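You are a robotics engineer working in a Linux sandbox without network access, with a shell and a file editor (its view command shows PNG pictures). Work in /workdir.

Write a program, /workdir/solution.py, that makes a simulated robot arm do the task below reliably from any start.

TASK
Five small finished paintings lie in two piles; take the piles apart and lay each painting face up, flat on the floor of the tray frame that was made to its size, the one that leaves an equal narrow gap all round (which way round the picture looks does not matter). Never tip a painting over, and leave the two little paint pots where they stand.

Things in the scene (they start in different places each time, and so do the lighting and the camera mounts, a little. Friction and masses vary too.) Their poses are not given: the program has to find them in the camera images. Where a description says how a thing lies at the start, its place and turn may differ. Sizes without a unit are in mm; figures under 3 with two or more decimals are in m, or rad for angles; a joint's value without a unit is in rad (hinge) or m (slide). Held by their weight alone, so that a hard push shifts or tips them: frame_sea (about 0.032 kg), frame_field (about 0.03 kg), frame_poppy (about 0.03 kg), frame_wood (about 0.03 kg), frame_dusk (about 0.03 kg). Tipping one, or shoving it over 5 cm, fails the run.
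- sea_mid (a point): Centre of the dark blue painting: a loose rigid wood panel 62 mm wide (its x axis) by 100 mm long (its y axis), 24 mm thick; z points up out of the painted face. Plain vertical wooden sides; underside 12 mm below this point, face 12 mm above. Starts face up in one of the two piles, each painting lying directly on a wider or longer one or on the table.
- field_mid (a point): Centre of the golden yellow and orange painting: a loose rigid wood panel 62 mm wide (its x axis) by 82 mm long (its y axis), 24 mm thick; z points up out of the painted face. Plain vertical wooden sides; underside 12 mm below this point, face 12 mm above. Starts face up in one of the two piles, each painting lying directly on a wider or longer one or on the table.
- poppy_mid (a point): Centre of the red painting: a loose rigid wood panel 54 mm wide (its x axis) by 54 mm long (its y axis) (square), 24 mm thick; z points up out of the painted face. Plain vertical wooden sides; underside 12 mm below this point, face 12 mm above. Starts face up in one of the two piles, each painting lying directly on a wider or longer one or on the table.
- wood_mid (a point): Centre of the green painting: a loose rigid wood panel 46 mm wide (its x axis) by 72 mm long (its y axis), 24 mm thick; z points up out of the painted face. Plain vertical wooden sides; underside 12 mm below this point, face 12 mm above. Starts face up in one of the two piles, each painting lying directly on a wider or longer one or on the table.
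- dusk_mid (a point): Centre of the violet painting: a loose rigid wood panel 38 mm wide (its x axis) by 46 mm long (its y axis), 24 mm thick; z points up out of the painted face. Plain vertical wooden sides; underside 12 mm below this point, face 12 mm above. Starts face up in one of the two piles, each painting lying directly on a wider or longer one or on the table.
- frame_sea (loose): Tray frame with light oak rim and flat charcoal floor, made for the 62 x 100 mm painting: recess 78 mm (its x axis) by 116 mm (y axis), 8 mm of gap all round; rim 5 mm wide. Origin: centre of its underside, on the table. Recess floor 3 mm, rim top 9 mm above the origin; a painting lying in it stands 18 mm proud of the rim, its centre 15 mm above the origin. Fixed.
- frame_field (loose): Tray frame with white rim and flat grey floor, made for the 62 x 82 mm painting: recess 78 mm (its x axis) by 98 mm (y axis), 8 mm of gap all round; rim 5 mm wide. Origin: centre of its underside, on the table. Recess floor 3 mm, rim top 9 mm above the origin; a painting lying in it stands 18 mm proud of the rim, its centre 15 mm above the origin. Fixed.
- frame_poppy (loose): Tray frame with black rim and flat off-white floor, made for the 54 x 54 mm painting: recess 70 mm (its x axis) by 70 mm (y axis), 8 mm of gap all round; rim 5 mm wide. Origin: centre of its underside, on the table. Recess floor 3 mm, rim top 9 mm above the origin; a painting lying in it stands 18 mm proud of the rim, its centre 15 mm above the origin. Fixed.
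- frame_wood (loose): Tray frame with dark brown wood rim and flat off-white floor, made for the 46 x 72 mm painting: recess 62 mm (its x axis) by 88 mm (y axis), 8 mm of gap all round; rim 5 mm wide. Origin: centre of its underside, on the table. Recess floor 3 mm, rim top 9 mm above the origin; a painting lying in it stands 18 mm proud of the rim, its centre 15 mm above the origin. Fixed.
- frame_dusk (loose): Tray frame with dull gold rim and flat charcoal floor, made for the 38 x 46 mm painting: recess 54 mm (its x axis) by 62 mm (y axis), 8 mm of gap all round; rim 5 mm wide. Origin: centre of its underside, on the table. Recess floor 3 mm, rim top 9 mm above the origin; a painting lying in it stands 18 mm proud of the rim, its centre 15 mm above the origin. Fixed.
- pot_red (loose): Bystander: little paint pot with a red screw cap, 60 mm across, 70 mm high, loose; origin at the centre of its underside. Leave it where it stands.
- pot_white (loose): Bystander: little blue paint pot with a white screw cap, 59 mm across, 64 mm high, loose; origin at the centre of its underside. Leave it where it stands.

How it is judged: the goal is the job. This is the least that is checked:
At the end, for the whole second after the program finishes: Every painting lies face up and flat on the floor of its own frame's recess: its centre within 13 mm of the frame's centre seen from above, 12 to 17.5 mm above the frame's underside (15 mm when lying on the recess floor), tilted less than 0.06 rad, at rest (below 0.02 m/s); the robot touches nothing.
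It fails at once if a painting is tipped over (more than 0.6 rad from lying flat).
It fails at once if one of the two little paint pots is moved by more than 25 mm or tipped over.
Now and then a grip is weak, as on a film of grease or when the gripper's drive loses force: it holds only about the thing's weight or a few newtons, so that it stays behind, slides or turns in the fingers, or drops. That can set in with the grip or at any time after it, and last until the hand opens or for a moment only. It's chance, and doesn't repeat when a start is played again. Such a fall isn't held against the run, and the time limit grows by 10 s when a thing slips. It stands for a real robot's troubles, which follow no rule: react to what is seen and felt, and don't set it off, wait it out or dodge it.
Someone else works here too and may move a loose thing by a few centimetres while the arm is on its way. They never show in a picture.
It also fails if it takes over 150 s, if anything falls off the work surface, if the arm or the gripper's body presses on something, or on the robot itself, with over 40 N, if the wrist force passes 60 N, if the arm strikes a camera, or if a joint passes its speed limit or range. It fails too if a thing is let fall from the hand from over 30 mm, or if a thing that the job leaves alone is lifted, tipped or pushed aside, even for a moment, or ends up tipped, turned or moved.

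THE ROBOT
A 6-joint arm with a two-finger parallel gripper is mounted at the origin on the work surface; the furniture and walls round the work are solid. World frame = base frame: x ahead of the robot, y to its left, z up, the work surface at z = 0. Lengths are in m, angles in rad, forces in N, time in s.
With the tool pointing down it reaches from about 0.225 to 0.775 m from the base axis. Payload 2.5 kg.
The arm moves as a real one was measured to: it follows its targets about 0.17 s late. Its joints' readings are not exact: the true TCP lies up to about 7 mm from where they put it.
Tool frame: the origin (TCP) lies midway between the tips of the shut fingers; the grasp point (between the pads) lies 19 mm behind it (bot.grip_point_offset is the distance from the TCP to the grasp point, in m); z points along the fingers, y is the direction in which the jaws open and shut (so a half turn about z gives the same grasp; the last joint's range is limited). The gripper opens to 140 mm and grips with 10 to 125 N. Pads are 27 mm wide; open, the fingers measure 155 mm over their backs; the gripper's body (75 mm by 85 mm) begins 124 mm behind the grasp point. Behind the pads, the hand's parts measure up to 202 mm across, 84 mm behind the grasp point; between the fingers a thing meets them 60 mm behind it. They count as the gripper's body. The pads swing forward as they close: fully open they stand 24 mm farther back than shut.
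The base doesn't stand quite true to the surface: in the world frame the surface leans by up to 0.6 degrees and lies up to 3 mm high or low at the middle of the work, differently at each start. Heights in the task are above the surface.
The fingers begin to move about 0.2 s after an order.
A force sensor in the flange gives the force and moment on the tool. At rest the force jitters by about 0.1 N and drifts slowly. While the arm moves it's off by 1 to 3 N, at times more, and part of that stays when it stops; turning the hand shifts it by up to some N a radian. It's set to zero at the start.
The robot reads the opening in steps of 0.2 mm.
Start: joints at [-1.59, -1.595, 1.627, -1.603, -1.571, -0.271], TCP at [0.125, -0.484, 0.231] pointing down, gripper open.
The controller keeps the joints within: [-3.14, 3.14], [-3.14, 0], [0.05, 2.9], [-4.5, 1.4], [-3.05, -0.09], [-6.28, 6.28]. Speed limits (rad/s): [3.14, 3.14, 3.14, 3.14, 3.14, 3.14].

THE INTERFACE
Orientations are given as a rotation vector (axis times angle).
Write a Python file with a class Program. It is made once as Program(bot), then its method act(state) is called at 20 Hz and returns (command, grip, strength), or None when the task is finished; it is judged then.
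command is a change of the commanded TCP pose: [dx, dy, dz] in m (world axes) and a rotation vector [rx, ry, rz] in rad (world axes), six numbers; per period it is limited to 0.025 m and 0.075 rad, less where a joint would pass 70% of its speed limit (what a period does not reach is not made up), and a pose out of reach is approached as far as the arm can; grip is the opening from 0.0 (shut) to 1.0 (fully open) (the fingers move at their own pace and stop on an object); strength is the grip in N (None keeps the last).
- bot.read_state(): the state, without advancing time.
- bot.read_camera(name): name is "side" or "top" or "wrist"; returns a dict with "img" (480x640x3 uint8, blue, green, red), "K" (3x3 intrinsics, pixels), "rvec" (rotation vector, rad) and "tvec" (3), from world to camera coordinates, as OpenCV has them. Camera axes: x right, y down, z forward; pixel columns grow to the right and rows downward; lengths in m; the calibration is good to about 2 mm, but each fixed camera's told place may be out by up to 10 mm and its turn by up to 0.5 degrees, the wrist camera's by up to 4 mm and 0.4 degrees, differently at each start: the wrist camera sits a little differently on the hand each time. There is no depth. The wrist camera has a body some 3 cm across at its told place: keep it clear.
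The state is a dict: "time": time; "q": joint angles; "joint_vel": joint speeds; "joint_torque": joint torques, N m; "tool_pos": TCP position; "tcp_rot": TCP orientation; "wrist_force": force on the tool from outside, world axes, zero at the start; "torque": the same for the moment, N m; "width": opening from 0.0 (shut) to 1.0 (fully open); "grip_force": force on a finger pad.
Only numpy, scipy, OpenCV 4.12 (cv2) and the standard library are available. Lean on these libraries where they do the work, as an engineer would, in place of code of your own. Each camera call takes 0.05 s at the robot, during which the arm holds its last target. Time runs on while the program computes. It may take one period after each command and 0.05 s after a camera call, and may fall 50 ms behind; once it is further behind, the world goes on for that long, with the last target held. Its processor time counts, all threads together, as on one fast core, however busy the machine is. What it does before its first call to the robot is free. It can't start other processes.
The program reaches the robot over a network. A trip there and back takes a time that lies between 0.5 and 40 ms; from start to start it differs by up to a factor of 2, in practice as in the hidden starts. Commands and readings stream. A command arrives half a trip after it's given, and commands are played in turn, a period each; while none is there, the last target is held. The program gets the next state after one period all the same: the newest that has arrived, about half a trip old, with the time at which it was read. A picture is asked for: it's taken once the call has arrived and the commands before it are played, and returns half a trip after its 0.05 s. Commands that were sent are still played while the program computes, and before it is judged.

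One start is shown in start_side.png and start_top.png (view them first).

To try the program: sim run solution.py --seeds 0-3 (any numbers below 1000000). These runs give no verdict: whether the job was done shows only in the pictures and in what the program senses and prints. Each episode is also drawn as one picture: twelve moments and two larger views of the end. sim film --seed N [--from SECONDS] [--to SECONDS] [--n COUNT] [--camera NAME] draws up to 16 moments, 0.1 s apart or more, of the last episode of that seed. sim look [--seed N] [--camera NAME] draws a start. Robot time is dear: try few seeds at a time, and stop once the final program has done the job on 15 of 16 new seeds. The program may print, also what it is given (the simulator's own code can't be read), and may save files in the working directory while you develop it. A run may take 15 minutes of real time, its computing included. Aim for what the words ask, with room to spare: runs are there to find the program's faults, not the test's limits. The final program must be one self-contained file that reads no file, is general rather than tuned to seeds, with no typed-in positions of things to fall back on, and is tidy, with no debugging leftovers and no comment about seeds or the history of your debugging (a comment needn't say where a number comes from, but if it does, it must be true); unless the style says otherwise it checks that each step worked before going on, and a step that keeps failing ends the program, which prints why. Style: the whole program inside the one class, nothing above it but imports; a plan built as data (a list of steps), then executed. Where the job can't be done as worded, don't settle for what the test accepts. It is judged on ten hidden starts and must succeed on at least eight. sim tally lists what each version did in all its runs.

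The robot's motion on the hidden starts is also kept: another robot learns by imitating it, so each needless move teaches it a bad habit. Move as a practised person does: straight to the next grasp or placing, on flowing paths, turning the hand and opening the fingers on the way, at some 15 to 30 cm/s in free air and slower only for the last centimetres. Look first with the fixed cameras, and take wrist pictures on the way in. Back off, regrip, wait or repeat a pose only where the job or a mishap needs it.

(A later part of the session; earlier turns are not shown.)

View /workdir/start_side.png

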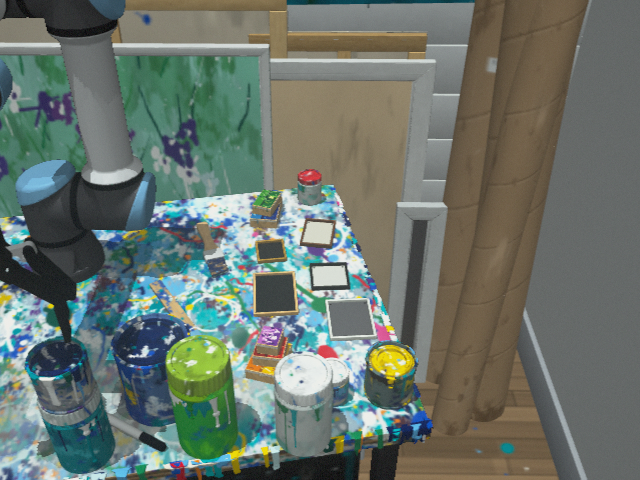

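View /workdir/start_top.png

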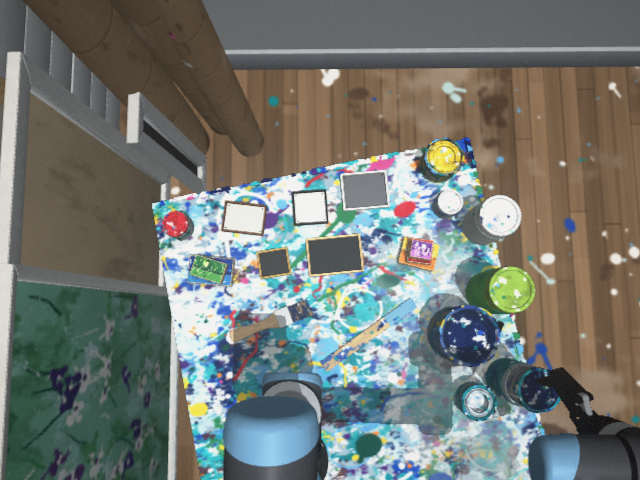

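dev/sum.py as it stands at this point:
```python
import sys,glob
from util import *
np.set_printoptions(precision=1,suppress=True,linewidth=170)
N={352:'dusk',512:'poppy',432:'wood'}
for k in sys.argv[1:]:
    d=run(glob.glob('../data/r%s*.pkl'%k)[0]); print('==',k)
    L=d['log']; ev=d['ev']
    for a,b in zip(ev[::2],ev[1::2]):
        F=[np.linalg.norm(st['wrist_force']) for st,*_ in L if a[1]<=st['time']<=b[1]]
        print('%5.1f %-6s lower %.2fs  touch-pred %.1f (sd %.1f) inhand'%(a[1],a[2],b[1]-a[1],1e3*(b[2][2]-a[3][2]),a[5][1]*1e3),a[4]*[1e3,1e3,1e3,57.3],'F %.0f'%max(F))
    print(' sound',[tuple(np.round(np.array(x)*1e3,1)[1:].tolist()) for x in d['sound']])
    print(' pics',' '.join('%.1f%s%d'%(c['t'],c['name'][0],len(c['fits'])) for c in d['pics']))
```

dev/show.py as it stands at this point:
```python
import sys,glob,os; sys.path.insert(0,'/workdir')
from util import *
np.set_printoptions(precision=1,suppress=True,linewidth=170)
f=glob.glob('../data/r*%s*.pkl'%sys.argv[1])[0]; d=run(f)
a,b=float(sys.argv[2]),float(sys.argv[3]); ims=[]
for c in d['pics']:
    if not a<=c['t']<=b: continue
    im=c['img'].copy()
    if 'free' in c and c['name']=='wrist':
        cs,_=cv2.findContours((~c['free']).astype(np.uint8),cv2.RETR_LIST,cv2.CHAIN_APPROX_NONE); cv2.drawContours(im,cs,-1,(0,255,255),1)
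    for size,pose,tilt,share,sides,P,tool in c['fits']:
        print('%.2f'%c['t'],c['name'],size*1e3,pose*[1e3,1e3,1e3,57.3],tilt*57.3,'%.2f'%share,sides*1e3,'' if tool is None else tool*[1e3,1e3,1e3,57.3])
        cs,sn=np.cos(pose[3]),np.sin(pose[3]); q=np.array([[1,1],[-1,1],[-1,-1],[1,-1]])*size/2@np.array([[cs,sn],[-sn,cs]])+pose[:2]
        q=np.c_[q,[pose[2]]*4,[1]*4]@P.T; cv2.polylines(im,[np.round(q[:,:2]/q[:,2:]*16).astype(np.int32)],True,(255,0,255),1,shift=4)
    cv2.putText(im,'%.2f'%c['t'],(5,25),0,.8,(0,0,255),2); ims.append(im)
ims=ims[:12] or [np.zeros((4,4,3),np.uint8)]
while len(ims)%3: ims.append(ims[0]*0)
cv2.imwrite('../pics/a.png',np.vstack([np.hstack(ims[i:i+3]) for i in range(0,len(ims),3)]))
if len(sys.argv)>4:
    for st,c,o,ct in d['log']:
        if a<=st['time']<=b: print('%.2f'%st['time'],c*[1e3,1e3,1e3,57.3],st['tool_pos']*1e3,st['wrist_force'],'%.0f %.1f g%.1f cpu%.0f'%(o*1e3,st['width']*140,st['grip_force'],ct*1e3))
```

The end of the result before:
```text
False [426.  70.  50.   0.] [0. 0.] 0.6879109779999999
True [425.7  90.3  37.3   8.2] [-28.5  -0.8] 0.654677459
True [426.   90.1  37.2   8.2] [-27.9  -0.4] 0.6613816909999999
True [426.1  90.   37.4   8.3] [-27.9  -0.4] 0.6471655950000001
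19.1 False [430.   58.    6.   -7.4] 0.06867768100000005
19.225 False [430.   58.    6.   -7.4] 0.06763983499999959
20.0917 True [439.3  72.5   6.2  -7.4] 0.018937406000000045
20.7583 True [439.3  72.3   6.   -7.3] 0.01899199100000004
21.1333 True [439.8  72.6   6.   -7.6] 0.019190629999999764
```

```bash
cd /workdir; rm -f data/r2357[01]*+ ; python3 dev/mk.py none,table,on,none,rimx; sim run dev/staged.py --seeds 7,9
```

```text
seed 7: ran (56.26 s, 5.99 s of it while the program computed)
  peaks (forces smoothed over 0.04 s; joint_speed as a share of its limit): {'wrist_N': 25.44, 'joint_speed': 0.38}
  printed:
    Piles, from the top: [['dusk', 'poppy', 'sea'], ['wood', 'field']] Order: ['dusk', 'wood', 'field', 'poppy', 'sea']
    log 23805_2193
    stage dusk none
    7.3 s: dusk is in its frame, narrowest gap 7.1 mm.
    stage wood table
    11.5 s: place wood: the painting slipped out of the fingers; trying again.
    19.0 s: check wood: the narrowest gap is 1.1 mm; trying again.
    23.3 s: wood is in its frame, narrowest gap 7.9 mm.
    stage field on
    28.1 s: place field: the painting slipped out of the fingers; trying again.
    34.4 s: check field: the narrowest gap is 2.8 mm; trying again.
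    38.9 s: field is in its frame, narrowest gap 6.5 mm.
    stage poppy none
    43.9 s: poppy is in its frame, narrowest gap 7.7 mm.
    stage sea rimx
    49.2 s: place sea: the painting slipped out of the fingers; trying again.
    53.9 s: sea is in its frame, narrowest gap 5.4 mm.
    All five paintings lie in their frames.
seed 9: ran (46.33 s, 3.55 s of it while the program computed)
  peaks (forces smoothed over 0.04 s; joint_speed as a share of its limit): {'wrist_N': 21.36, 'joint_speed': 0.28}; upsets: ['frame_sea was moved 22 mm at 3.3 s']
  printed:
    Piles, from the top: [['dusk', 'wood', 'field'], ['poppy', 'sea']] Order: ['dusk', 'wood', 'poppy', 'sea', 'field']
    log 23807_2195
    stage dusk none
    7.0 s: dusk is in its frame, narrowest gap 7.2 mm.
    stage wood table
    12.0 s: place wood: the painting slipped out of the fingers; trying again.
    17.9 s: wood is in its frame, narrowest gap 6.0 mm.
    stage poppy on
    22.9 s: place poppy: the painting slipped out of the fingers; trying again.
    28.4 s: poppy is in its frame, narrowest gap 5.7 mm.
    stage sea none
    34.1 s: sea is in its frame, narrowest gap 7.5 mm.
    stage field rimx
    39.2 s: place field: the painting slipped out of the fingers; trying again.
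    43.9 s: field is in its frame, narrowest gap 6.6 mm.
    All five paintings lie in their frames.
seed 7 drawn, picture: /workdir/pics/film_30_7.png
seed 9 drawn, picture: /workdir/pics/film_30_9.png
2 run
```

```bash
cd /workdir/dev; python3 sum.py 23805 23807; python3 show.py 23805 14 19.1 | cut -c1-140;python3 show.py 23805 31.5 34.5 | cut -c1-140; python3 show.py 23805 51.5 60 | cut -c1-140; python3 show.py 23807 15 18 | cut -c1-140;python3 show.py 23807 26 28.5 | cut -c1-140;
```

View /workdir/pics/film_30_7.png

```text
== 23805
  6.2 dusk   lower 1.12s  touch-pred 3.4 (sd 2.6) inhand [-0.1  0.1 12.3 -0.5] F 24
 18.0 wood   lower 1.01s  touch-pred 2.1 (sd 1.5) inhand [-0.1 -0.6 15.   0.1] F 10
 22.2 wood   lower 1.02s  touch-pred 2.0 (sd 1.5) inhand [-0.   0.  13.4  0.1] F 17
 33.4 field  lower 0.98s  touch-pred 2.4 (sd 0.9) inhand [-0.  -0.1 14.2  0.1] F 6
 37.9 field  lower 1.01s  touch-pred 2.9 (sd 0.9) inhand [-0.  -0.3 14.7 -0.1] F 27
 42.8 poppy  lower 1.04s  touch-pred 0.9 (sd 0.8) inhand [-0.   0.  13.8  0. ] F 18
 53.0 sea    lower 0.83s  touch-pred 3.7 (sd 1.0) inhand [-0.9 -0.2 15.4  0.1] F 9
 sound [(-263.3, -3.4, 2.5), (-264.5, 0.0, 2.5), (42.0, 2.3, 1.0), (162.3, 4.9, 2.5), (102.7, 4.7, 1.0), (162.1, 6.7, 2.5), (-100.6, 3.9, 1.0), (-263.7, 1.7, 2.5), (-263.4, 1.1, 2.5), (-68.2, 3.8, 1.0), (-264.8, 1.1, 2.5), (-264.3, 0.5, 2.5), (-206.5, 5.9, 1.0)]
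 pics 0.0w0 0.0t5 2.6w2 3.4w1 4.1t1 6.2w2 7.1t1 7.3w2 8.6w1 9.2t1 12.0w7 13.2w7 13.2t0 14.3w7 15.4w1 16.3t1 18.0w2 18.7t2 19.0w2 19.3w7 20.5w1 21.4t2 22.2w2 23.0t2 23.3w2 24.6w1 25.2t1 28.7w7 30.5w1 31.4t1 32.7w3 33.4w2 34.2t1 34.4w2 34.8w7 36.1w1 37.0t2 37.9w2 38.7t1 38.9w2 39.9w1 40.4w1 41.1t1 42.8w2 43.6t2 43.9w2 45.2w1 45.8w1 46.5t1 49.8w7 51.0w1 51.9t2 53.0w2 53.9w2 54.6t2
== 23807
  5.8 dusk   lower 1.27s  touch-pred 1.2 (sd 2.6) inhand [-0.1 -0.1 15.  -0.2] F 13
 16.8 wood   lower 1.08s  touch-pred 1.8 (sd 1.6) inhand [-0.6  0.1 13.3  0.1] F 4
 27.1 poppy  lower 1.24s  touch-pred 0.9 (sd 1.1) inhand [-0.   0.4 14.   0.1] F 7
 33.0 sea    lower 1.11s  touch-pred 1.2 (sd 1.0) inhand [-0.2  0.1 15.9 -0.1] F 21
 43.1 field  lower 0.83s  touch-pred 5.4 (sd 1.1) inhand [-0.8  0.5 13.9 -0.1] F 7
 sound [(-265.3, -1.5, 2.5), (-52.3, 0.3, 1.0), (-266.4, 1.8, 2.5), (-264.9, 0.2, 2.5), (196.2, 0.7, 2.5), (193.3, -1.1, 2.5), (-114.4, 1.4, 1.0), (-266.5, 5.0, 2.5), (-265.9, 3.2, 2.5)]
 pics 0.0w0 0.0t5 2.4w3 3.2w1 3.9t1 5.8w2 6.8t2 7.0w2 8.3w1 8.9w1 9.6t1 12.5w7 13.6w1 14.5t1 16.8w2 17.7t2 17.9w2 19.2w1 19.9t1 23.5w7 24.7w1 25.6t2 27.1w2 28.0t2 28.4w2 29.8w1 30.6t2 32.3w2 33.0w2 33.9t1 34.1w2 35.2w1 35.8w1 36.5t1 39.8w7 41.0w1 41.9t2 43.1w2 43.9w2 44.7t2
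14.27 wrist [43.2 69.2] [425.6  93.   36.6   8.3] [-15.7  -0.6] 0.74 [60.  57.5  0.  35. ] [419.2 129.7 152.6   6.8]
14.27 wrist [43.2 69.2] [425.6  93.1  36.9   8.3] [-15.1  -0.9] 0.74 [57.5 57.5  0.  37.5] [419.2 129.7 152.6   6.8]
14.27 wrist [43.2 69.2] [425.6  93.2  36.5   8.2] [-14.8  -1.3] 0.72 [55.  55.   0.  37.5] [419.2 129.7 152.6   6.8]
14.27 wrist [43.2 69.2] [425.4  94.4  38.5   8.3] [1.2 0.1] 0.68 [47.5 55.   0.  37.5] [419.2 129.7 152.6   6.8]
14.27 wrist [43.2 69.2] [426.1  90.1  36.9   8.5] [-28.1  -0.5] 1.00 [65.  65.  37.5 37.5] [419.2 129.7 152.6   6.8]
14.27 wrist [43.2 69.2] [427.3  83.2  42.6   8.6] [-8.8  7.1] 0.68 [55.  52.5 32.5  0. ] [419.2 129.7 152.6   6.8]
14.27 wrist [43.2 69.2] [425.2  94.1  47.6   8. ] [ -5.8 -14.7] 0.62 [35.  55.   0.  37.5] [419.2 129.7 152.6   6.8]
15.44 wrist [43.2 69.2] [425.6  90.1  39.2   8.7] [-28.7  -1. ] 0.99 [65.  65.  35.  37.5] [425.7  94.1 107.1   8.4]
16.32 top [62. 88.] [566.8 101.8   6.  -11. ] [ 0. -0.] 1.00 [82.5 82.5 57.5 57.5] 
17.96 wrist [43.2 69.2] [565.8 116.7  73.1 -10.3] [-29.2  -1. ] 0.98 [62.5 65.  35.  37.5] [565.9 117.3  58.1 -10.4]
17.96 wrist [62. 88.] [569.  102.7   8.7 -11.1] [-0. -0.] 1.00 [52.5 17.5  0.  57.5] [565.9 117.3  58.1 -10.4]
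18.73 top [59.2 79.2] [455.8 161.4  24.  -17. ] [-0. -0.] 0.58 [10. 75. 10. 55.] 
18.73 top [59.2 79.2] [455.8 161.4  24.  -17. ] [-0. -0.] 0.58 [10. 75. 10. 55.] 
18.97 wrist [43.2 69.2] [570.1 109.3  32.3 -11.3] [ 0.2 -0.6] 0.99 [65.  65.  35.  37.5] [572.4 119.3  31.2 -11.2]
18.97 wrist [62. 88.] [568.8 102.7   8.8 -10.9] [0. 0.] 1.00 [50.  50.   5.  57.5] [572.4 119.3  31.2 -11.2]
32.71 wrist [59.2 79.2] [439.   -9.2  86.9   3.3] [-20.2  -0.4] 1.00 [75. 75. 55. 55.] [439.   -9.2  72.7   3.3]
32.71 wrist [78. 98.] [ 434.7 -100.9    7.5    0.7] [-0.  0.] 0.61 [92.5  7.5 30.  72.5] [439.   -9.2  72.7   3.3]
32.71 wrist [78. 98.] [ 434.7 -100.9    7.5    0.7] [-0.  0.] 0.61 [92.5  7.5 30.  72.5] [439.   -9.2  72.7   3.3]
33.41 wrist [59.2 79.2] [434.6 -86.   70.7   0.5] [-20.2  -0.6] 1.00 [75. 75. 55. 55.] [434.6 -86.   56.5   0.5]
33.41 wrist [78. 98.] [ 434.1 -100.6    7.1    0.8] [-0.  0.] 0.82 [20.   0.   0.  72.5] [434.6 -86.   56.5   0.5]
34.17 top [51.2 51.2] [ 451.1 -261.9   48.    19.2] [-0. -0.] 1.00 [47.5 47.5 47.5 47.5] 
34.39 wrist [59.2 79.2] [433.9 -95.5  31.2   0.9] [0.2 0.1] 1.00 [75. 75. 55. 55.] [433.9 -89.7  28.6   0.7]
34.39 wrist [78. 98.] [ 434.1 -100.5    7.2    0.7] [-0.  0.] 0.73 [47.5  2.5  5.  72.5] [433.9 -89.7  28.6   0.7]
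51.86 top [ 78. 116.] [ 589.  -213.1    6.    -1.4] [0. 0.] 0.14 [10.   7.5 15.  20. ] 
51.86 top [ 78. 116.] [ 628.2 -227.1    6.   -28.3] [-0.  0.] 0.53 [75.  52.5 67.5  2.5] 
53.04 wrist [59.2 97.2] [ 587.  -205.5   53.4    1.6] [-1.  -6.2] 1.00 [92.5 92.5 55.  55. ] [ 587.9 -205.2   38.     1.6]
53.04 wrist [ 78. 116.] [ 588.2 -206.5    8.3    0.5] [-0. -0.] 1.00 [27.5 10.   0.  72.5] [ 587.9 -205.2   38.     1.6]
53.87 wrist [59.2 97.2] [ 589.2 -206.9   30.1    0.4] [ 0.9 -1.6] 1.00 [92.5 92.5 55.  55. ] [ 589.1 -206.3   17.     0.4]
53.87 wrist [ 78. 116.] [ 587.  -206.6   10.4    0.8] [-0.1  0. ] 1.00 [42.5 45.   0.  72.5] [ 589.1 -206.3   17.     0.4]
54.65 top [35.2 43.2] [442.5  39.9  29.    8.5] [0. 0.] 1.00 [37.5 37.5 30.  30. ] 
54.65 top [54. 62.] [441.3  40.9   7.9   9. ] [-0.  0.] 1.00 [10.  57.5 50.  50. ] 
16.82 wrist [43.2 69.2] [574.7 105.2  65.1  10.7] [10.6 -2.8] 0.99 [65.  65.  35.  37.5] [575.2 105.2  51.8  10.6]
16.82 wrist [62. 88.] [576.2 116.    6.3  10.6] [0. 0.] 1.00 [27.5  5.   0.  57.5] [575.2 105.2  51.8  10.6]
17.66 top [51.2 51.2] [458.  199.2  48.    5.2] [ 0. -0.] 0.74 [12.5 47.5 47.5 32.5] 
17.66 top [51.2 51.2] [458.  199.2  48.    5.2] [ 0. -0.] 0.74 [12.5 47.5 47.5 32.5] 
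17.91 wrist [43.2 69.2] [577.9 114.6  26.8  10.3] [ 0.6 -0.5] 0.99 [65.  65.  35.  37.5] [577.7 111.   21.8  10.6]
17.91 wrist [62. 88.] [576.2 116.2   6.2  10.8] [ 0. -0.] 0.98 [25.  25.   5.  57.5] [577.7 111.   21.8  10.6]
27.12 wrist [51.2 51.2] [471.7  48.8  60.1   6.3] [-12.9  -0.6] 1.00 [47.5 47.5 47.5 47.5] [471.8  48.4  46.1   6.2]
27.12 wrist [70. 70.] [468.1  45.4   6.4   6.9] [ 0. -0.] 1.00 [10.  22.5  0.  65. ] [471.8  48.4  46.1   6.2]
28.02 top [59.2 97.2] [456.7 195.8  24.   10.9] [-0.  0.] 0.85 [92.5 82.5 40.  35. ] 
28.02 top [59.2 97.2] [456.7 195.8  24.   10.9] [-0.  0.] 0.85 [92.5 82.5 40.  35. ] 
28.36 wrist [51.2 51.2] [467.8  47.7  28.5   6.7] [-0.2  0. ] 1.00 [47.5 47.5 47.5 47.5] [467.5  51.   19.6   6.8]
28.36 wrist [70. 70.] [468.2  45.6   6.3   7.1] [-0. -0.] 1.00 [27.5 27.5  5.  65. ] [467.5  51.   19.6   6.8]
```

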